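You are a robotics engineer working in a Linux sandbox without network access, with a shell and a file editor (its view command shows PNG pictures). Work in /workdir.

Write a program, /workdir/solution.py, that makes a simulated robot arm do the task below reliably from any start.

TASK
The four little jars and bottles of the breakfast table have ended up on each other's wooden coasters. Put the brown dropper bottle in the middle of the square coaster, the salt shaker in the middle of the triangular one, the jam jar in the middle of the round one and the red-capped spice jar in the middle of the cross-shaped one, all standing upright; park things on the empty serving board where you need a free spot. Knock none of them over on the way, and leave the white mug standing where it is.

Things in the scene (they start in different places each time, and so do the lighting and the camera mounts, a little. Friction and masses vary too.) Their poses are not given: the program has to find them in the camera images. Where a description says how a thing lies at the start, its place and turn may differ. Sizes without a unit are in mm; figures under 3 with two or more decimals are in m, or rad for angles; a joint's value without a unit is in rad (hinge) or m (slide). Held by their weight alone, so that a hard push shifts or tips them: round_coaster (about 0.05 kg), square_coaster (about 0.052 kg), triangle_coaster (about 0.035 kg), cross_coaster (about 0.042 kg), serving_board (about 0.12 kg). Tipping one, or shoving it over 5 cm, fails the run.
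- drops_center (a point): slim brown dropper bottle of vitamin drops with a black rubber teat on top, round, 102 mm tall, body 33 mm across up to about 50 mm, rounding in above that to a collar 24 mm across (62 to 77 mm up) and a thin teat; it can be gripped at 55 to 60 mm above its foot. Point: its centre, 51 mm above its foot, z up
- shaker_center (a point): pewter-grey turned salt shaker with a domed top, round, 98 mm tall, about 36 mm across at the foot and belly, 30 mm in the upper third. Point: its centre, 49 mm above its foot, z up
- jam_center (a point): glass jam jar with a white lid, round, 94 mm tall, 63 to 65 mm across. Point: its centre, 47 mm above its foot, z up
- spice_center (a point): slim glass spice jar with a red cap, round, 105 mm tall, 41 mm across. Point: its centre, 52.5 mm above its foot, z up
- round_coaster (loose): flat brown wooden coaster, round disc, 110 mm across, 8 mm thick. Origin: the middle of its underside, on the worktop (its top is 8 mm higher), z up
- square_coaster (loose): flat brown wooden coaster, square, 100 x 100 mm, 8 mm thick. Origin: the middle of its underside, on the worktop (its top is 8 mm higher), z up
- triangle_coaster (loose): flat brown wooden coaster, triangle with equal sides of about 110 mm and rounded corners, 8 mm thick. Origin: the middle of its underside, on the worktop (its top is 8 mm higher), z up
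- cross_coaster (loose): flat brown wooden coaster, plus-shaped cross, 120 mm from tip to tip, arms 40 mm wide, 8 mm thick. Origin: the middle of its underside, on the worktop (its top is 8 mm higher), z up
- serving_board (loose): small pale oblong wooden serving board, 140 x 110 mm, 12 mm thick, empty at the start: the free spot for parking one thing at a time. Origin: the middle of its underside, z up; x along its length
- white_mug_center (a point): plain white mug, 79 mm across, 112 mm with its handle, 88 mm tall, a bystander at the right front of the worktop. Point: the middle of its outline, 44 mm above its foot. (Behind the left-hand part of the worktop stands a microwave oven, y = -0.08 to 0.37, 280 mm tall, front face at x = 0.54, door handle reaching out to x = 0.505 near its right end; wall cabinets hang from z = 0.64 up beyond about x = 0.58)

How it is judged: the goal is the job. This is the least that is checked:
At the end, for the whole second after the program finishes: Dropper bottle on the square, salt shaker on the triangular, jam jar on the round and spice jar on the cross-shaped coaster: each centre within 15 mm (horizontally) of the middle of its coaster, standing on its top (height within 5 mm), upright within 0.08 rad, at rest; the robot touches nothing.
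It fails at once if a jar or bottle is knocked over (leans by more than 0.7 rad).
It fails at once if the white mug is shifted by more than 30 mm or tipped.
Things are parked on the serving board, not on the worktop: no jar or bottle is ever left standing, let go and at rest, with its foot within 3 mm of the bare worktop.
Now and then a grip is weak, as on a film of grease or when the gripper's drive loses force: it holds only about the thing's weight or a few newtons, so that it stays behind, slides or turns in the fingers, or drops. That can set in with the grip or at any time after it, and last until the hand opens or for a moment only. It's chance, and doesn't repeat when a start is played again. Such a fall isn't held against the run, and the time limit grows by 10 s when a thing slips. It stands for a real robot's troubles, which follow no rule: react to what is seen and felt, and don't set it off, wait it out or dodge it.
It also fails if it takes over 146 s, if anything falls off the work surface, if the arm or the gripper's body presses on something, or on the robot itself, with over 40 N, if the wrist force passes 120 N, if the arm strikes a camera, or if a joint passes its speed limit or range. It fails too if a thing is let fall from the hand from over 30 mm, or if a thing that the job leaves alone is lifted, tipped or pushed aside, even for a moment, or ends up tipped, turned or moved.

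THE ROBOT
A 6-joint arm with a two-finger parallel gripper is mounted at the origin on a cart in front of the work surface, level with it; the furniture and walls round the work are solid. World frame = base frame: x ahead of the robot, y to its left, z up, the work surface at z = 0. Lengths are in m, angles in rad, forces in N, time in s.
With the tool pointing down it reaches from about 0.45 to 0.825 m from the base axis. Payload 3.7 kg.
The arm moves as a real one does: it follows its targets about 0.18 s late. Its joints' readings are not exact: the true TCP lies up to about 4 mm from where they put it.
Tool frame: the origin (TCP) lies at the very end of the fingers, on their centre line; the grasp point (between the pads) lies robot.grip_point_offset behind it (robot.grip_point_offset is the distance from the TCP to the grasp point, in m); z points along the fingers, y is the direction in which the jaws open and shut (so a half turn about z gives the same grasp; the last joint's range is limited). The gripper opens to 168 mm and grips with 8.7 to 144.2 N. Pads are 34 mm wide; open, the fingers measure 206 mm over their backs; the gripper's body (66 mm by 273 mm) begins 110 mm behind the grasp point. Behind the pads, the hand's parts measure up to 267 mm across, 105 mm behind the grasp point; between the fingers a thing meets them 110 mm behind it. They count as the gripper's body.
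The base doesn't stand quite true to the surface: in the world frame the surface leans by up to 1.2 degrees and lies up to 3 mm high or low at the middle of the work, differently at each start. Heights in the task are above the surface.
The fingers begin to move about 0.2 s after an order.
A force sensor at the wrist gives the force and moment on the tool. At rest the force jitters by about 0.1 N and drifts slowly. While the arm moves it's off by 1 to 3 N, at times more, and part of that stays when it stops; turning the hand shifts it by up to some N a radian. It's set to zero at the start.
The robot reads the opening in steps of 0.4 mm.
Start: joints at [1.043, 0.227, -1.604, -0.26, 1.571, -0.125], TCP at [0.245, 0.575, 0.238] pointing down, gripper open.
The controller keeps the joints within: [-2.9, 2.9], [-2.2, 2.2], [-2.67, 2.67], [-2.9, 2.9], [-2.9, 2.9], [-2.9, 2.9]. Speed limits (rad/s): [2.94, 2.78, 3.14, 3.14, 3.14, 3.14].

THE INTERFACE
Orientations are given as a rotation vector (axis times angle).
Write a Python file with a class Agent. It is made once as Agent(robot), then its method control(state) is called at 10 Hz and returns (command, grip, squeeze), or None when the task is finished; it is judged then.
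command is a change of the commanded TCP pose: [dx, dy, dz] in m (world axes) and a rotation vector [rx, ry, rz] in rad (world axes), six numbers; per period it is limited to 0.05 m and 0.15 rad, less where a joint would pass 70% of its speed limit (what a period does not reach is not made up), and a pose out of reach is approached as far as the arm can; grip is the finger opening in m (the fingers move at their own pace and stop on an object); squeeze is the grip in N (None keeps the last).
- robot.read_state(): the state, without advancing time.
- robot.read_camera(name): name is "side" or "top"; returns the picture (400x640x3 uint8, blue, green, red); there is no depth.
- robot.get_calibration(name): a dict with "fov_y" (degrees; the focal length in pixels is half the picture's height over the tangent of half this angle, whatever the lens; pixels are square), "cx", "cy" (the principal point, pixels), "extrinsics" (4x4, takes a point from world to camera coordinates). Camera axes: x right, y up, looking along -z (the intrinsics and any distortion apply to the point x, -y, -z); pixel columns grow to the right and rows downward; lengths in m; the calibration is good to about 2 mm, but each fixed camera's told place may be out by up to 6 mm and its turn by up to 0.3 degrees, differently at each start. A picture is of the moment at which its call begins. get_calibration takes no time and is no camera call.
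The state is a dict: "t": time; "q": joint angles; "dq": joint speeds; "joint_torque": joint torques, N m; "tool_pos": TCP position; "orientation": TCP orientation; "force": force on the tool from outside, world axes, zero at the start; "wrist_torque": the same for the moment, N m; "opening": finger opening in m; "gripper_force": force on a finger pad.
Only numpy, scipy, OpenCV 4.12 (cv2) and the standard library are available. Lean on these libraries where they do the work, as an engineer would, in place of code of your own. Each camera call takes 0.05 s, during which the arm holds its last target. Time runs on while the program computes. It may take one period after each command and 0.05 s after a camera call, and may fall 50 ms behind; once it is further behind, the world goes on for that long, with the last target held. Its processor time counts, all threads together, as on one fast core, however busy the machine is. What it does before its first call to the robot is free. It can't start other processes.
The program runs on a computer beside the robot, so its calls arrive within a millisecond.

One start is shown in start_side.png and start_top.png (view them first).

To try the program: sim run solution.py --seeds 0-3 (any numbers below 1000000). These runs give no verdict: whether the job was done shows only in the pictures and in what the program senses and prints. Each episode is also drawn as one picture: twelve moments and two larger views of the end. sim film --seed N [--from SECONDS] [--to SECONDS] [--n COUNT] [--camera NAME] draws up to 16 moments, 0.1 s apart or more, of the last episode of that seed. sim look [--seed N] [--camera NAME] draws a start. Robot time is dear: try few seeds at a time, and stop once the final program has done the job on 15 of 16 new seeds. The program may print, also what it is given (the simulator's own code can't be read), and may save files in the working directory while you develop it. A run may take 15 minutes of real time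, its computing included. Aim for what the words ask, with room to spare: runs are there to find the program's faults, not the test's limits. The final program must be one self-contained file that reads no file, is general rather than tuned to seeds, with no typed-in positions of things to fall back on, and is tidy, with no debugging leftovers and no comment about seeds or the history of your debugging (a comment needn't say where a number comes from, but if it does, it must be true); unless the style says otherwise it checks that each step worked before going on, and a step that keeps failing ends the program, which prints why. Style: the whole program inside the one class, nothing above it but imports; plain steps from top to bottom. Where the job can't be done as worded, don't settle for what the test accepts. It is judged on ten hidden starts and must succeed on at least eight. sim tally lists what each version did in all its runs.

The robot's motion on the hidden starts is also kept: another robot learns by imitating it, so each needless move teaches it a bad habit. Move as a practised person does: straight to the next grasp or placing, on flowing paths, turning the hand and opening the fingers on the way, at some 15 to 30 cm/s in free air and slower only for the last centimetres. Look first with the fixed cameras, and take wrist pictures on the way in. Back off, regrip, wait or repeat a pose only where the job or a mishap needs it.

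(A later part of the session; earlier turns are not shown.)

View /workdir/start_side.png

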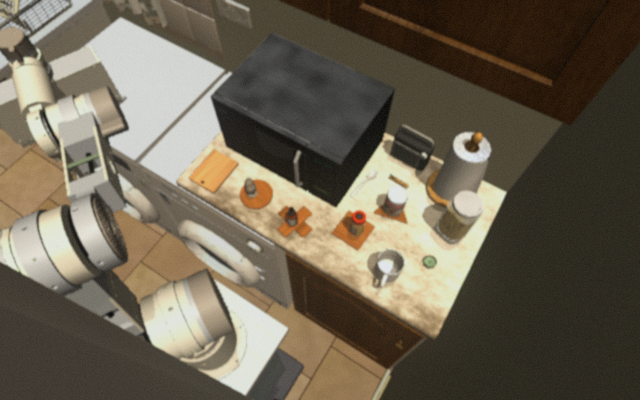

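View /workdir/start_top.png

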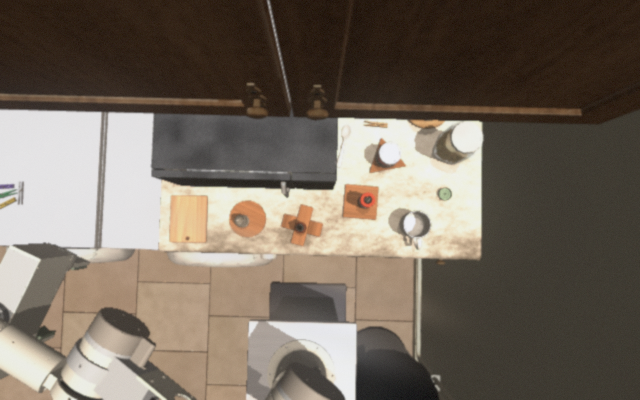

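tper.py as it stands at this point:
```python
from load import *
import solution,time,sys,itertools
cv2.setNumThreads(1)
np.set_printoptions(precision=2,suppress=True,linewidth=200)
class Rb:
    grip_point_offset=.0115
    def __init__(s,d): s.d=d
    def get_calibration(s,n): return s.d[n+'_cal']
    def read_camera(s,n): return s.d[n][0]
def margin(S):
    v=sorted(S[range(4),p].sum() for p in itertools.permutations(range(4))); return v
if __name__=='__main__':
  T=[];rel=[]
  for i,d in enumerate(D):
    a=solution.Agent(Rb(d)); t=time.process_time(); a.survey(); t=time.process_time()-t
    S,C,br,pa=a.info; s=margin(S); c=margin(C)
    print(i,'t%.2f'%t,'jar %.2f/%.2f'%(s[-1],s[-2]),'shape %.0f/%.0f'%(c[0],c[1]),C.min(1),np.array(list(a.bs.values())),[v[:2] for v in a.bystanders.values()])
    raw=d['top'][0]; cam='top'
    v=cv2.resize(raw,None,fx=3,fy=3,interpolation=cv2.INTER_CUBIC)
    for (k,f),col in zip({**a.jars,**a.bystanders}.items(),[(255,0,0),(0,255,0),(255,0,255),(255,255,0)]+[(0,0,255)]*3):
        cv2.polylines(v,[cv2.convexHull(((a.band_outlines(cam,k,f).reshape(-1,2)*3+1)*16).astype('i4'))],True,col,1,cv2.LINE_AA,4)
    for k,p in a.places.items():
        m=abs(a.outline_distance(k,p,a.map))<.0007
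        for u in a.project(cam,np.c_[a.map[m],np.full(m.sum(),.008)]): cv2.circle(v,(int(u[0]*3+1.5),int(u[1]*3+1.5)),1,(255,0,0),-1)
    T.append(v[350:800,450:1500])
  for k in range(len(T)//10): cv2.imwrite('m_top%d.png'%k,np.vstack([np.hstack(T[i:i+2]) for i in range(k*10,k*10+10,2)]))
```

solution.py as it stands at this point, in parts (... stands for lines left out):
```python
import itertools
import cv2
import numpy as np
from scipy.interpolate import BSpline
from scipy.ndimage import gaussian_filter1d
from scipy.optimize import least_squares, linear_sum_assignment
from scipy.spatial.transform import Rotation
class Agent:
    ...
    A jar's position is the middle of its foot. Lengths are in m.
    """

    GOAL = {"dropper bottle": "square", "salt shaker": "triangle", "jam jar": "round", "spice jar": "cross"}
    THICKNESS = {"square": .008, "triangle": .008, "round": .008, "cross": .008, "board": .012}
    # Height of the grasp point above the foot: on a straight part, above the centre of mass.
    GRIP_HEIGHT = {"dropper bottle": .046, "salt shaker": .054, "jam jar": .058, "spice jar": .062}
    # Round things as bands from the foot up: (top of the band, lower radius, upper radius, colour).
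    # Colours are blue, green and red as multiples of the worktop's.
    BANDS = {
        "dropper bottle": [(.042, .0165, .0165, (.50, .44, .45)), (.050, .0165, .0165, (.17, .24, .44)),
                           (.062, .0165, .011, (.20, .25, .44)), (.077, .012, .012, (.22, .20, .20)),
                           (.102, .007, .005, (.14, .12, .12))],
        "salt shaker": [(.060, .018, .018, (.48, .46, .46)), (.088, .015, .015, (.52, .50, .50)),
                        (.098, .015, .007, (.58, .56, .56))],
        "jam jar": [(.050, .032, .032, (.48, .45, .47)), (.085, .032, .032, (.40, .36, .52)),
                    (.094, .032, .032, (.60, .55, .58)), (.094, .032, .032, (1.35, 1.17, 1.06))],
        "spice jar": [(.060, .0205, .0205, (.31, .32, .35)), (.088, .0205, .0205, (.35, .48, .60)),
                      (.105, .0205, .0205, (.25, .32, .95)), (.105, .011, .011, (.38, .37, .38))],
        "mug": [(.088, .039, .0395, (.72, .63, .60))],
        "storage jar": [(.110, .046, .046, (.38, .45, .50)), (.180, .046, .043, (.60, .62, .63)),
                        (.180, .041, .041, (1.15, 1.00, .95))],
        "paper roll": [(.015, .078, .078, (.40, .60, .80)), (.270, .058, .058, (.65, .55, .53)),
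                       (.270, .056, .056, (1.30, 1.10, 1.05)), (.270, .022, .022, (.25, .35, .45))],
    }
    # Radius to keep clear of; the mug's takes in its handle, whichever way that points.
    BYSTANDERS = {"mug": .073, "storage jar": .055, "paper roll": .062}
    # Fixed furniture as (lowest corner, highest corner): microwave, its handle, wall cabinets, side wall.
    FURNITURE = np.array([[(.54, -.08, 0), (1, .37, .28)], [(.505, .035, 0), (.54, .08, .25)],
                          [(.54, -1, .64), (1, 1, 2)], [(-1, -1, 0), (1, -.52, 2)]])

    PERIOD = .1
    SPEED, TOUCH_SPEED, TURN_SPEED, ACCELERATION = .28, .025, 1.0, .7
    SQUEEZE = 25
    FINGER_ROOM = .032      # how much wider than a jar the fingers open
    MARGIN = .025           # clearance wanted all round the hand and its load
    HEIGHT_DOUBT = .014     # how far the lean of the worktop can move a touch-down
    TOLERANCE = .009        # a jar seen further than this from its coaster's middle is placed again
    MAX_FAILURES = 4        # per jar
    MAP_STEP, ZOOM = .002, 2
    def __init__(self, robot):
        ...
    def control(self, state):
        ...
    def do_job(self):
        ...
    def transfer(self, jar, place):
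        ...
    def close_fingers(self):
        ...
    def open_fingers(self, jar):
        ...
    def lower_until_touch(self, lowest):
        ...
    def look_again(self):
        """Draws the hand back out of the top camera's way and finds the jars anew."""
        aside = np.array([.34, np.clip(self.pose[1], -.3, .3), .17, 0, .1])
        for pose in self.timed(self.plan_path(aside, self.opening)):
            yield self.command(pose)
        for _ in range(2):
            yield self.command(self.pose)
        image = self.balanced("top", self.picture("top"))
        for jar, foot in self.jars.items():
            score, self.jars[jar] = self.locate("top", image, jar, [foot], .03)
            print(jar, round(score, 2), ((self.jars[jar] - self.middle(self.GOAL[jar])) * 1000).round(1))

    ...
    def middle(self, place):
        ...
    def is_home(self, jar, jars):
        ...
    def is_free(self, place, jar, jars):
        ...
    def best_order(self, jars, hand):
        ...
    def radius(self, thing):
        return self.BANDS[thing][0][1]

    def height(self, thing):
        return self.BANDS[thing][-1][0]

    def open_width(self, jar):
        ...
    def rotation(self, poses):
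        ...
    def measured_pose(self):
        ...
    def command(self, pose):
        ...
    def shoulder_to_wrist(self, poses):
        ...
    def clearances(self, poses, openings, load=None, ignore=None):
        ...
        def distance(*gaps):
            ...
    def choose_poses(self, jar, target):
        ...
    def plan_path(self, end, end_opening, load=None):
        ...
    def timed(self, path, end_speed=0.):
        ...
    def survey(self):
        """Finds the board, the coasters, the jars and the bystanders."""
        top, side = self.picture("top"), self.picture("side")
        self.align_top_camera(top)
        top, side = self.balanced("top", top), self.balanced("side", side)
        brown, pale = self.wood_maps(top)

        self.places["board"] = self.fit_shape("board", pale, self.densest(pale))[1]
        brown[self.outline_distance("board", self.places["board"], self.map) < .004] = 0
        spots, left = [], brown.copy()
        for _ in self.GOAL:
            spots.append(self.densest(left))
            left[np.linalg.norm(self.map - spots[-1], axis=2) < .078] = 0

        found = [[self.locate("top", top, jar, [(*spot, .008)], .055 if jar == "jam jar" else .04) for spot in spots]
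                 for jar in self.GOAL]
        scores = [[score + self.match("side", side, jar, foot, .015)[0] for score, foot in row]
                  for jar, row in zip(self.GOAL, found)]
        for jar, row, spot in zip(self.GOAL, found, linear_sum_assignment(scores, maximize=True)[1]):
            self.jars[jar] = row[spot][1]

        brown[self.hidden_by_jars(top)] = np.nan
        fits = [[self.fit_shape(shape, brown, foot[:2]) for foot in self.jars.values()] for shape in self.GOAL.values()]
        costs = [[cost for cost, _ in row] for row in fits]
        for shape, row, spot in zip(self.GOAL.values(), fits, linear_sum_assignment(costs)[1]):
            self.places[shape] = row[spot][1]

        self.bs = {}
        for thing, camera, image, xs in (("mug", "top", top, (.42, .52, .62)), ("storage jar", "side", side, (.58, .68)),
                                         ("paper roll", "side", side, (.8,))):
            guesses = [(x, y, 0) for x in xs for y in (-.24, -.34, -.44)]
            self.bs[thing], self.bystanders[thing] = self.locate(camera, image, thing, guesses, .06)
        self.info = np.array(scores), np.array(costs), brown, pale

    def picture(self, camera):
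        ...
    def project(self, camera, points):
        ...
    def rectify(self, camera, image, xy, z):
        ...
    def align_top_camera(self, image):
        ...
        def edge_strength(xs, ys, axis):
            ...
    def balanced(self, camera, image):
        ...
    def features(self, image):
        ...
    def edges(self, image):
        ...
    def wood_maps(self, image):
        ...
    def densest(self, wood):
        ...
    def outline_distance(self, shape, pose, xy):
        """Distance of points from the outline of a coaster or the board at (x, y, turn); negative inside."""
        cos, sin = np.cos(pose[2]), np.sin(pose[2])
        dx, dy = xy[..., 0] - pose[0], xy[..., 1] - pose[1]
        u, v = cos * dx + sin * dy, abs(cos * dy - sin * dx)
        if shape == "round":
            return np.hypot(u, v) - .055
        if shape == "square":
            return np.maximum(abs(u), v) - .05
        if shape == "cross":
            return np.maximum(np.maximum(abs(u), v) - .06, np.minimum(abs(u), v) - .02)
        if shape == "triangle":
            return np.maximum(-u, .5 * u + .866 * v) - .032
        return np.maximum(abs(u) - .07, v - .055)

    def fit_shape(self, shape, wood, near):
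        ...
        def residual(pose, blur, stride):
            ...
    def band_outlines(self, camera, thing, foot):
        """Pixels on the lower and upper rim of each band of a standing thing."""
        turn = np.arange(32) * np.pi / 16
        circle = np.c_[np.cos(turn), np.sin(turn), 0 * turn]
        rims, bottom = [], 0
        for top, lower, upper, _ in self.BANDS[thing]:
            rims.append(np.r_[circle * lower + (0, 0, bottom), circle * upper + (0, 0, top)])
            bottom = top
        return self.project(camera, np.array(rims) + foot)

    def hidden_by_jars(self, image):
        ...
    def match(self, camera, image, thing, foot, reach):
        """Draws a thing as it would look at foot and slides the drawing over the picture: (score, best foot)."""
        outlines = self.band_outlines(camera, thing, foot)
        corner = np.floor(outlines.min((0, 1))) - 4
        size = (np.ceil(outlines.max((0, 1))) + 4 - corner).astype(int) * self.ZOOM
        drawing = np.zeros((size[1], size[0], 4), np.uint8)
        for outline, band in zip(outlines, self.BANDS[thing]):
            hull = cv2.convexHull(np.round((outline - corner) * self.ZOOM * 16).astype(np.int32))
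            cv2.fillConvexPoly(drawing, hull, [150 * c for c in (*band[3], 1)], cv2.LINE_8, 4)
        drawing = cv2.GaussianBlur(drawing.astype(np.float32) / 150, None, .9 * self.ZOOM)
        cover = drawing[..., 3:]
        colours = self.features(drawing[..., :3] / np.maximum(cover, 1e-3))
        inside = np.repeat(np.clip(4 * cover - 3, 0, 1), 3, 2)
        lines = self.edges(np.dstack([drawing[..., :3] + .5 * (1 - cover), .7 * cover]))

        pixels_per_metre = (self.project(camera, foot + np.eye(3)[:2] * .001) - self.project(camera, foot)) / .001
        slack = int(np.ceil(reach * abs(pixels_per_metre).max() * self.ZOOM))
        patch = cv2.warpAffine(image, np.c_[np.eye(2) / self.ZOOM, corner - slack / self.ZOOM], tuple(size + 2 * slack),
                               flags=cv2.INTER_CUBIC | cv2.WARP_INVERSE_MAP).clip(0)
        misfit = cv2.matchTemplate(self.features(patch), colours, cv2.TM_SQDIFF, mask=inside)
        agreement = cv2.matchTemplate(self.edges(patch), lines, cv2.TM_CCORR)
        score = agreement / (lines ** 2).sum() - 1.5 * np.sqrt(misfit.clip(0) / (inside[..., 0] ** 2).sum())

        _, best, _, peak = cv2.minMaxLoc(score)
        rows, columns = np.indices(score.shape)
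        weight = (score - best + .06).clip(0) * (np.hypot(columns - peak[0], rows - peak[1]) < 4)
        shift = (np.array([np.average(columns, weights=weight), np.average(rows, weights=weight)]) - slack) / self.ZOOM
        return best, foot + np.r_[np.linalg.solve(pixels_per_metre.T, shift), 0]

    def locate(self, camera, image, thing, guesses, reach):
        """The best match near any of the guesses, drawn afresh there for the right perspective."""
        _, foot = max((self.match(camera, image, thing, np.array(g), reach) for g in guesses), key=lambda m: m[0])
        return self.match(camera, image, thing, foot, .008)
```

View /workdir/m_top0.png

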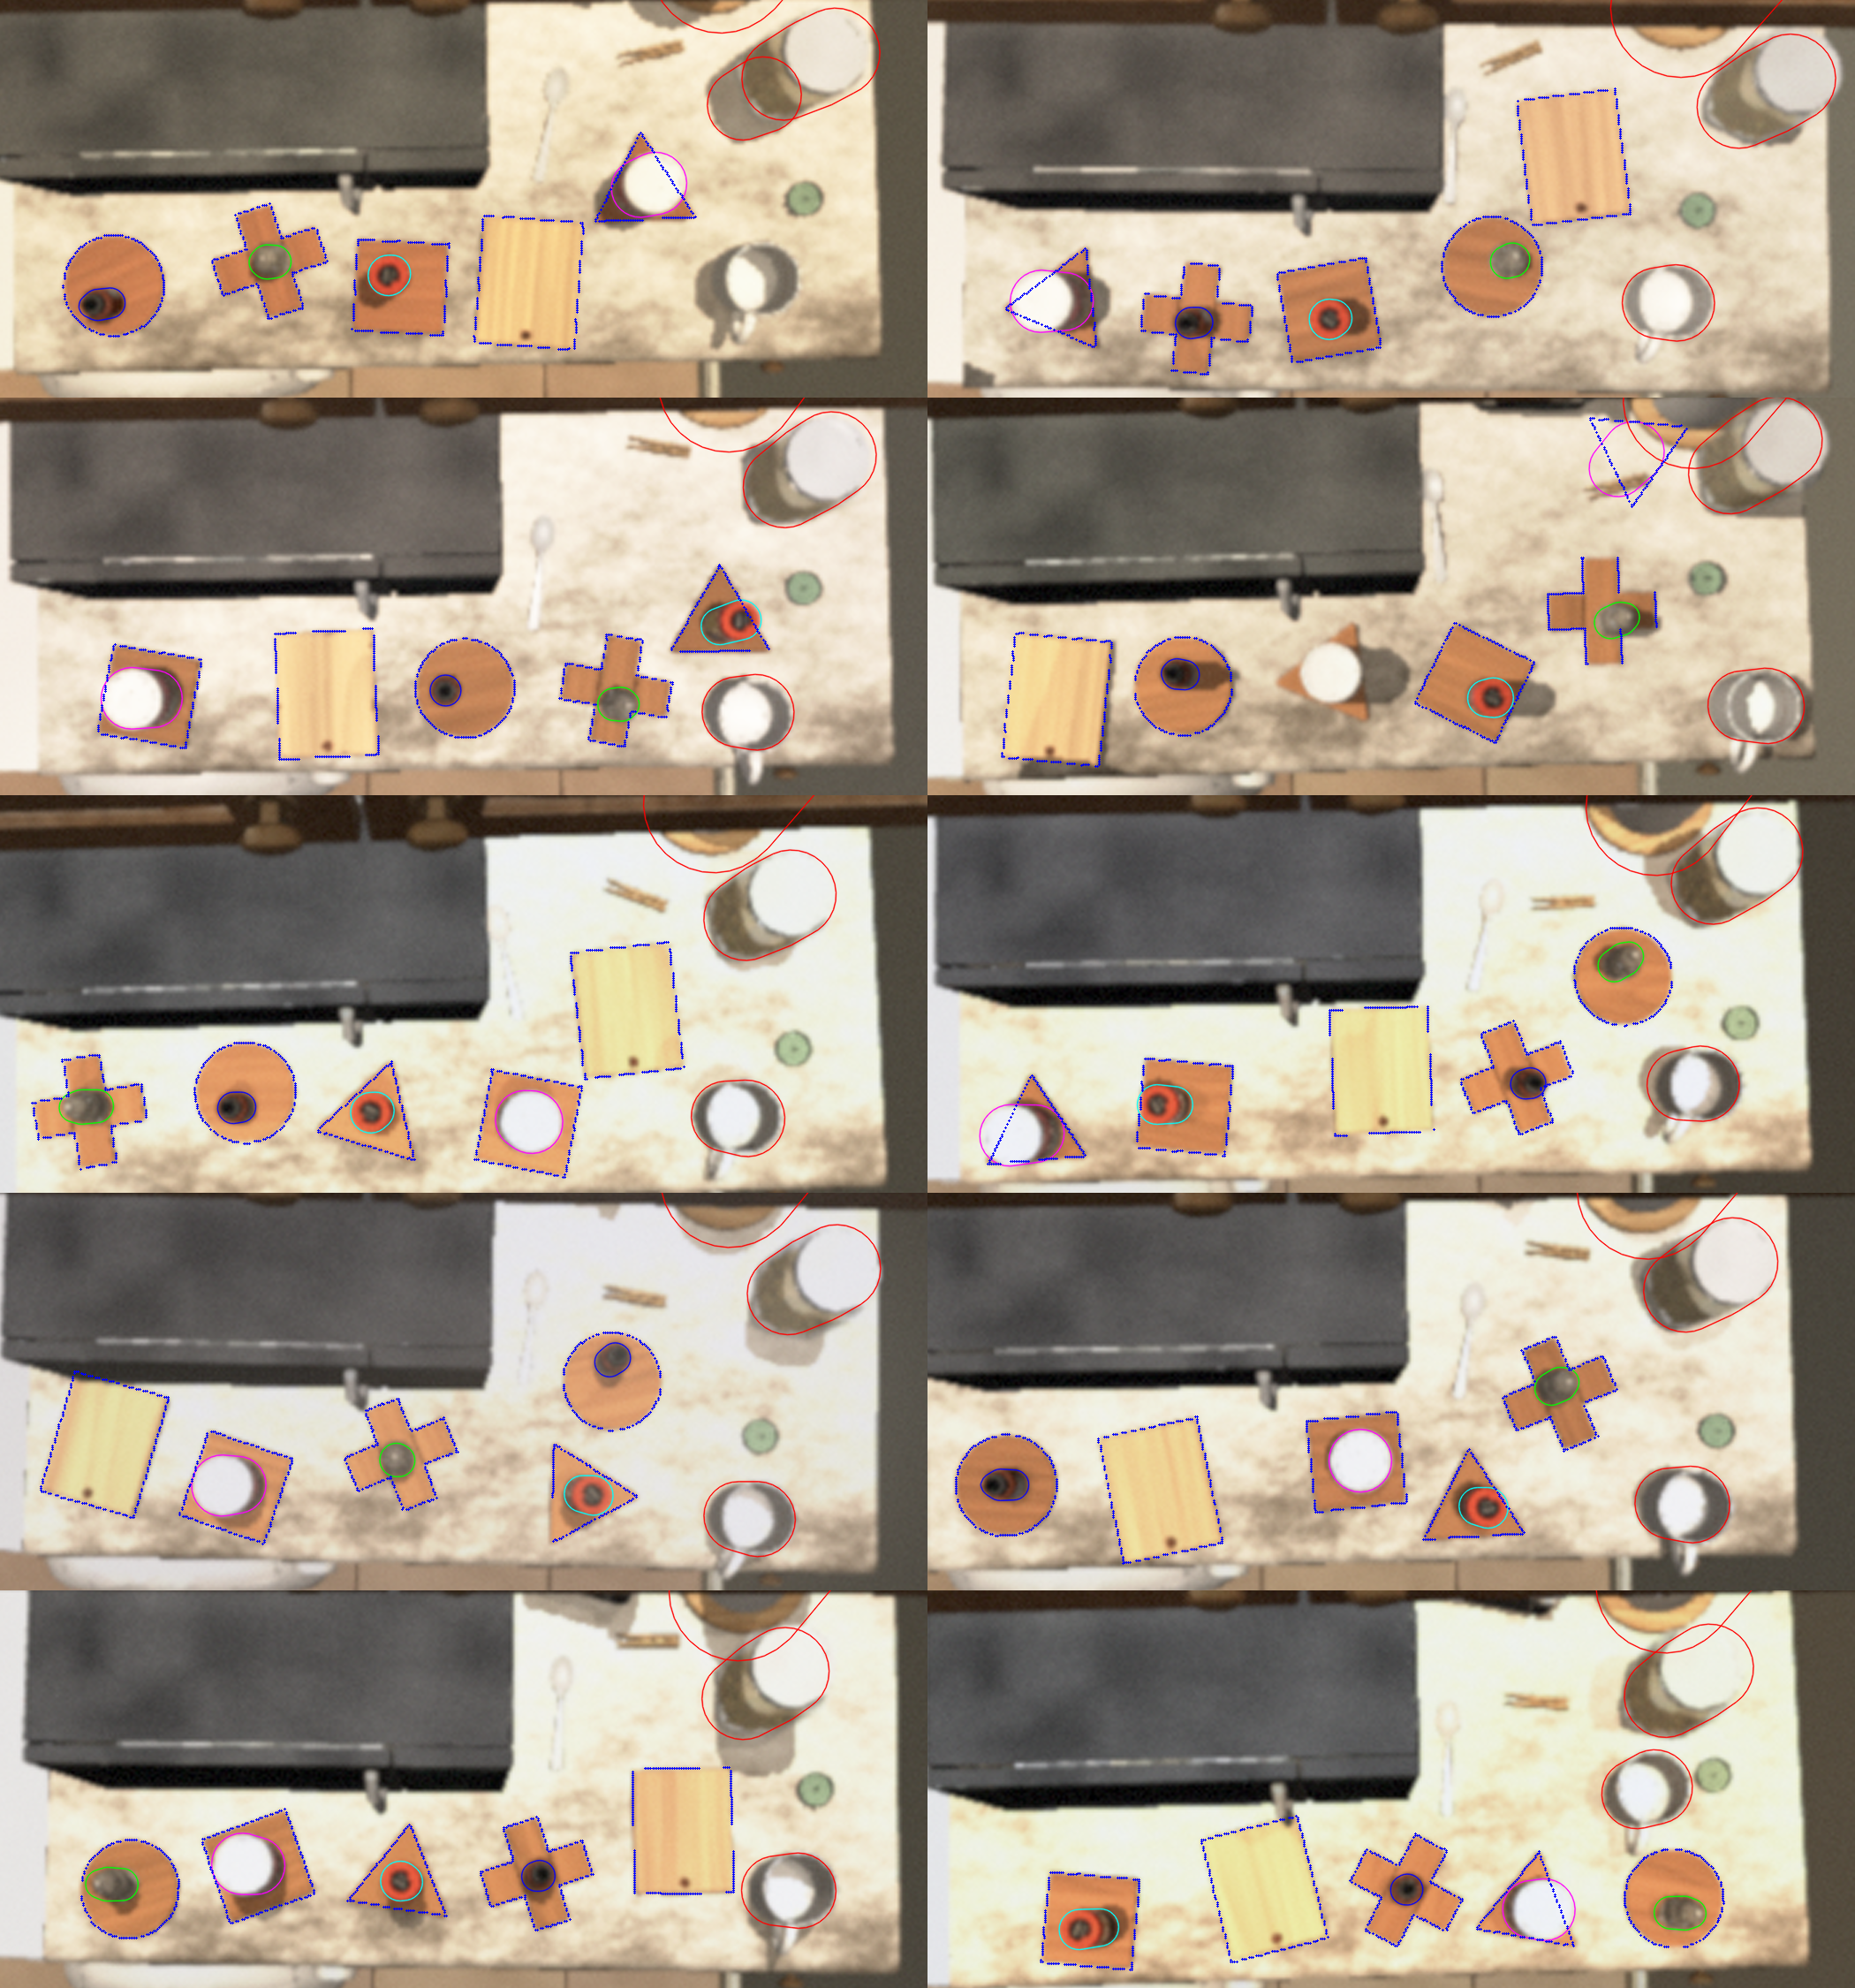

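```bash
cd /workdir; python3 - <<'E'
s=open('solution.py').read()
a=s.index('    # Round things as bands'); b=s.index('    # Radius to keep clear')
s=s[:a]+'''    # Round things as bands, drawn in this order: (lower height, upper height, lower radius, upper radius, colour).
    # Colours are blue, green and red as multiples of the worktop's.
    BANDS = {
        "dropper bottle": [(0, .042, .0165, .0165, (.50, .44, .45)), (.042, .050, .0165, .0165, (.17, .24, .44)),
                           (.050, .062, .0165, .011, (.20, .25, .44)), (.062, .077, .012, .012, (.22, .20, .20)),
                           (.077, .102, .007, .005, (.14, .12, .12))],
        "salt shaker": [(0, .060, .018, .018, (.48, .46, .46)), (.060, .088, .015, .015, (.52, .50, .50)),
                        (.088, .098, .015, .007, (.58, .56, .56))],
        "jam jar": [(0, .050, .032, .032, (.48, .45, .47)), (.050, .085, .032, .032, (.40, .36, .52)),
                    (.085, .094, .032, .032, (.60, .55, .58)), (.094, .094, .032, .032, (1.35, 1.17, 1.06))],
        "spice jar": [(0, .060, .0205, .0205, (.31, .32, .35)), (.060, .088, .0205, .0205, (.35, .48, .60)),
                      (.088, .105, .0205, .0205, (.25, .32, .95)), (.105, .105, .011, .011, (.38, .37, .38))],
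        "mug": [(0, .088, .039, .0395, (.62, .55, .52)), (.045, .045, .025, .025, (1.25, 1.08, 1.00))],
        "storage jar": [(0, .110, .046, .046, (.38, .45, .50)), (.110, .180, .046, .043, (.60, .62, .63)),
                        (.180, .180, .041, .041, (1.15, 1.00, .95))],
        "paper roll": [(0, .015, .073, .073, (.35, .55, .75)), (.015, .245, .055, .055, (.65, .55, .53)),
                       (.245, .245, .054, .054, (1.30, 1.10, 1.05)), (.245, .300, .020, .012, (.25, .40, .55))],
    }
'''+s[b:]
s=s.replace("return self.BANDS[thing][0][1]","return self.BANDS[thing][0][2]").replace("return self.BANDS[thing][-1][0]","return max(band[1] for band in self.BANDS[thing])")
s=s.replace('''        rims, bottom = [], 0
        for top, lower, upper, _ in self.BANDS[thing]:
            rims.append(np.r_[circle * lower + (0, 0, bottom), circle * upper + (0, 0, top)])
            bottom = top
''','''        rims = [np.r_[circle * lower + (0, 0, bottom), circle * upper + (0, 0, top)]
                for bottom, top, lower, upper, _ in self.BANDS[thing]]
''').replace("(*band[3], 1)","(*band[4], 1)")
a=s.index('        self.places["board"] = self.fit'); b=s.index('        brown[self.hidden_by')
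s=s[:a]+'''        self.bs = {}
        for thing, x in (("storage jar", .64), ("paper roll", .78)):
            self.bs[thing], self.bystanders[thing] = self.locate("side", side, thing, (x, -.38, 0), .11)
            brown[np.linalg.norm(self.map - self.bystanders[thing][:2], axis=2) < self.radius(thing) + .015] = 0
        mugs = [self.locate("top", top, "mug", (x, y, 0), .08) for x in (.43, .57) for y in (-.25, -.40)]
        mugs = [(score + self.match("side", side, "mug", foot, .015)[0], foot) for score, foot in mugs
                if np.linalg.norm(foot - self.bystanders["storage jar"]) > .08]
        self.bs["mug"], self.bystanders["mug"] = max(mugs, key=lambda m: m[0])
        self.bs["m2"] = max([-1]+[s for s,f in mugs if np.linalg.norm(f-self.bystanders["mug"])>.03])

        self.places["board"] = self.fit_shape("board", pale, self.densest(pale))[1]
        brown[self.outline_distance("board", self.places["board"], self.map) < .004] = 0
        # One spot to spare: a coaster mostly hidden by its jar can show less wood than a stray clothes peg.
        spots, left = [], brown.copy()
        for _ in range(len(self.GOAL) + 1):
            spots.append(self.densest(left))
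            left[np.linalg.norm(self.map - spots[-1], axis=2) < .078] = 0

        found = [[self.locate("top", top, jar, (*spot, .008), self.radius(jar) + .025) for spot in spots]
                 for jar in self.GOAL]
        scores = [[score + self.match("side", side, jar, foot, .015)[0] for score, foot in row]
                  for jar, row in zip(self.GOAL, found)]
        for jar, row, spot in zip(self.GOAL, found, linear_sum_assignment(scores, maximize=True)[1]):
            self.jars[jar] = row[spot][1]

'''+s[b:]
a=s.index('        self.bs = {}\n        for thing, camera'); b=s.index('        self.info =')
s=s[:a]+s[b:]
a=s.index('    def locate(')
s=s[:a]+'''    def locate(self, camera, image, thing, guess, reach):
        """The best match within reach of a guess, drawn afresh there for the right perspective."""
        _, foot = self.match(camera, image, thing, np.array(guess), reach)
        return self.match(camera, image, thing, foot, .01)
'''
s=s.replace('jar, [foot], .03)','jar, foot, .03)').replace('.866 * v) - .032','.866 * v) - .0335')
open('solution.py','w').write(s)
E
sed -i 's/permutations(range(4))/permutations(range(S.shape[1]),4)/' tper.py; python3 tper.py; python3 -m cProfile -s tottime tper.py | grep -A16 tottime
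```

View /workdir/m_top1.png

```text
0 t1.33 jar 2.84/2.13 shape 99/344 [33.31 19.99 18.21 27.81] [ 0.41  0.38  0.57 -0.16] [array([ 0.66, -0.42]), array([ 0.8 , -0.35]), array([ 0.44, -0.36])]
1 t1.20 jar 2.84/1.68 shape 68/319 [18.51  9.46 18.44 21.81] [ 0.34  0.38  0.53 -0.5 ] [array([ 0.66, -0.43]), array([ 0.79, -0.36]), array([ 0.44, -0.33])]
2 t1.24 jar 3.05/3.05 shape 80/310 [21.13 16.71 15.64 26.25] [ 0.47  0.37  0.86 -0.44] [array([ 0.66, -0.41]), array([ 0.8 , -0.35]), array([ 0.41, -0.35])]
3 t1.38 jar 2.94/1.85 shape 66/311 [15.89  9.94 14.06 26.58] [ 0.44  0.32  0.49 -0.29] [array([ 0.67, -0.44]), array([ 0.77, -0.4 ]), array([ 0.41, -0.44])]
4 t1.27 jar 3.97/2.73 shape 81/321 [18.09 12.44 24.29 26.25] [ 0.53  0.35  0.87 -0.54] [array([ 0.64, -0.38]), array([ 0.79, -0.35]), array([ 0.43, -0.35])]
5 t1.28 jar 2.65/1.60 shape 113/334 [19.34 11.29 46.31 36.16] [ 0.4   0.31  0.79 -0.33] [array([ 0.67, -0.42]), array([ 0.77, -0.36]), array([ 0.44, -0.38])]
6 t1.25 jar 3.38/3.38 shape 97/348 [13.4  41.45 23.09 19.53] [ 0.41  0.44  0.9  -0.25] [array([ 0.66, -0.42]), array([ 0.81, -0.35]), array([ 0.41, -0.37])]
7 t1.35 jar 3.59/2.75 shape 92/336 [19.76 20.3  16.2  35.85] [ 0.51  0.35  1.02 -0.33] [array([ 0.64, -0.4 ]), array([ 0.77, -0.36]), array([ 0.4 , -0.38])]
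8 t1.27 jar 3.28/3.27 shape 84/316 [31.06 11.72 18.18 23.14] [ 0.55  0.34  0.76 -0.2 ] [array([ 0.65, -0.35]), array([ 0.79, -0.34]), array([ 0.43, -0.39])]
9 t1.31 jar 3.06/2.21 shape 77/320 [22.33 16.   17.91 21.12] [ 0.49  0.33  0.68 -0.06] [array([ 0.65, -0.37]), array([ 0.8 , -0.38]), array([ 0.54, -0.34])]
10 t1.40 jar 3.17/3.16 shape 63/312 [17.35  9.77  9.13 26.85] [ 0.21  0.31  0.65 -0.53] [array([ 0.64, -0.4 ]), array([ 0.8 , -0.34]), array([ 0.43, -0.35])]
11 t1.33 jar 3.13/3.13 shape 105/327 [23.62 25.72 21.93 33.35] [0.59 0.41 0.89 0.15] [array([ 0.64, -0.39]), array([ 0.77, -0.4 ]), array([ 0.55, -0.23])]
12 t1.38 jar 3.08/3.08 shape 82/326 [22.2  14.45 20.99 23.9 ] [ 0.34  0.31  0.37 -0.38] [array([ 0.64, -0.43]), array([ 0.79, -0.4 ]), array([ 0.42, -0.34])]
13 t1.33 jar 3.03/3.02 shape 125/362 [21.29 49.53 27.62 26.69] [ 0.43  0.38  0.96 -0.41] [array([ 0.63, -0.41]), array([ 0.75, -0.37]), array([ 0.43, -0.34])]
14 t1.41 jar 2.79/2.78 shape 77/301 [24.05 12.68 13.2  27.09] [ 0.39  0.27  0.61 -0.01] [array([ 0.68, -0.39]), array([ 0.81, -0.36]), array([ 0.46, -0.33])]
15 t1.27 jar 2.77/2.77 shape 111/328 [38.16 20.65 17.19 35.44] [ 0.49  0.33  0.84 -0.53] [array([ 0.63, -0.4 ]), array([ 0.79, -0.37]), array([ 0.44, -0.31])]
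16 t1.31 jar 2.37/1.48 shape 86/322 [37.49  9.05 14.02 24.94] [ 0.44  0.34  0.79 -0.31] [array([ 0.63, -0.44]), array([ 0.74, -0.4 ]), array([ 0.43, -0.35])]
17 t1.16 jar 3.60/2.21 shape 130/377 [29.8  61.09 16.08 22.85] [ 0.54  0.35  0.9  -0.57] [array([ 0.65, -0.41]), array([ 0.82, -0.37]), array([ 0.43, -0.33])]
18 t1.31 jar 3.08/2.02 shape 82/331 [26.93 11.92 17.02 26.06] [ 0.46  0.39  0.79 -0.3 ] [array([ 0.68, -0.39]), array([ 0.81, -0.34]), array([ 0.4 , -0.39])]
19 t1.32 jar 2.97/2.97 shape 74/307 [15.14 15.71 24.32 19.29] [ 0.35  0.35  1.   -0.44] [array([ 0.68, -0.4 ]), array([ 0.8 , -0.34]), array([ 0.43, -0.33])]
   ncalls  tottime  percall  cumtime  percall filename:lineno(function)
     3014   11.653    0.004   11.653    0.004 {matchTemplate}
    53928    1.334    0.000    1.334    0.000 {method 'reduce' of 'numpy.ufunc' objects}
    18386    1.181    0.000    1.262    0.000 solution.py:440(outline_distance)
     1507    1.154    0.001   18.632    0.012 solution.py:485(match)
     9042    0.778    0.000    0.778    0.000 {built-in method numpy._core._multiarray_umath.c_einsum}
      340    0.745    0.002    6.031    0.018 solution.py:455(fit_shape)
     1627    0.730    0.000    0.730    0.000 {GaussianBlur}
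     4981    0.690    0.000    0.843    0.000 solution.py:386(project)
     1507    0.635    0.000    0.635    0.000 {warpAffine}
        2    0.536    0.268    0.536    0.268 {imwrite}
     6028    0.463    0.000    0.463    0.000 {Sobel}
    17142    0.453    0.000    1.544    0.000 _linalg.py:2623(norm)
     3014    0.446    0.000    1.896    0.001 solution.py:422(edges)
    16635    0.406    0.000    0.530    0.000 _index_tricks_impl.py:344(__getitem__)
    18266    0.398    0.000    1.303    0.000 solution.py:460(residual)
     2525    0.308    0.000    0.513    0.000 _decomp_svd.py:16(svd)
```

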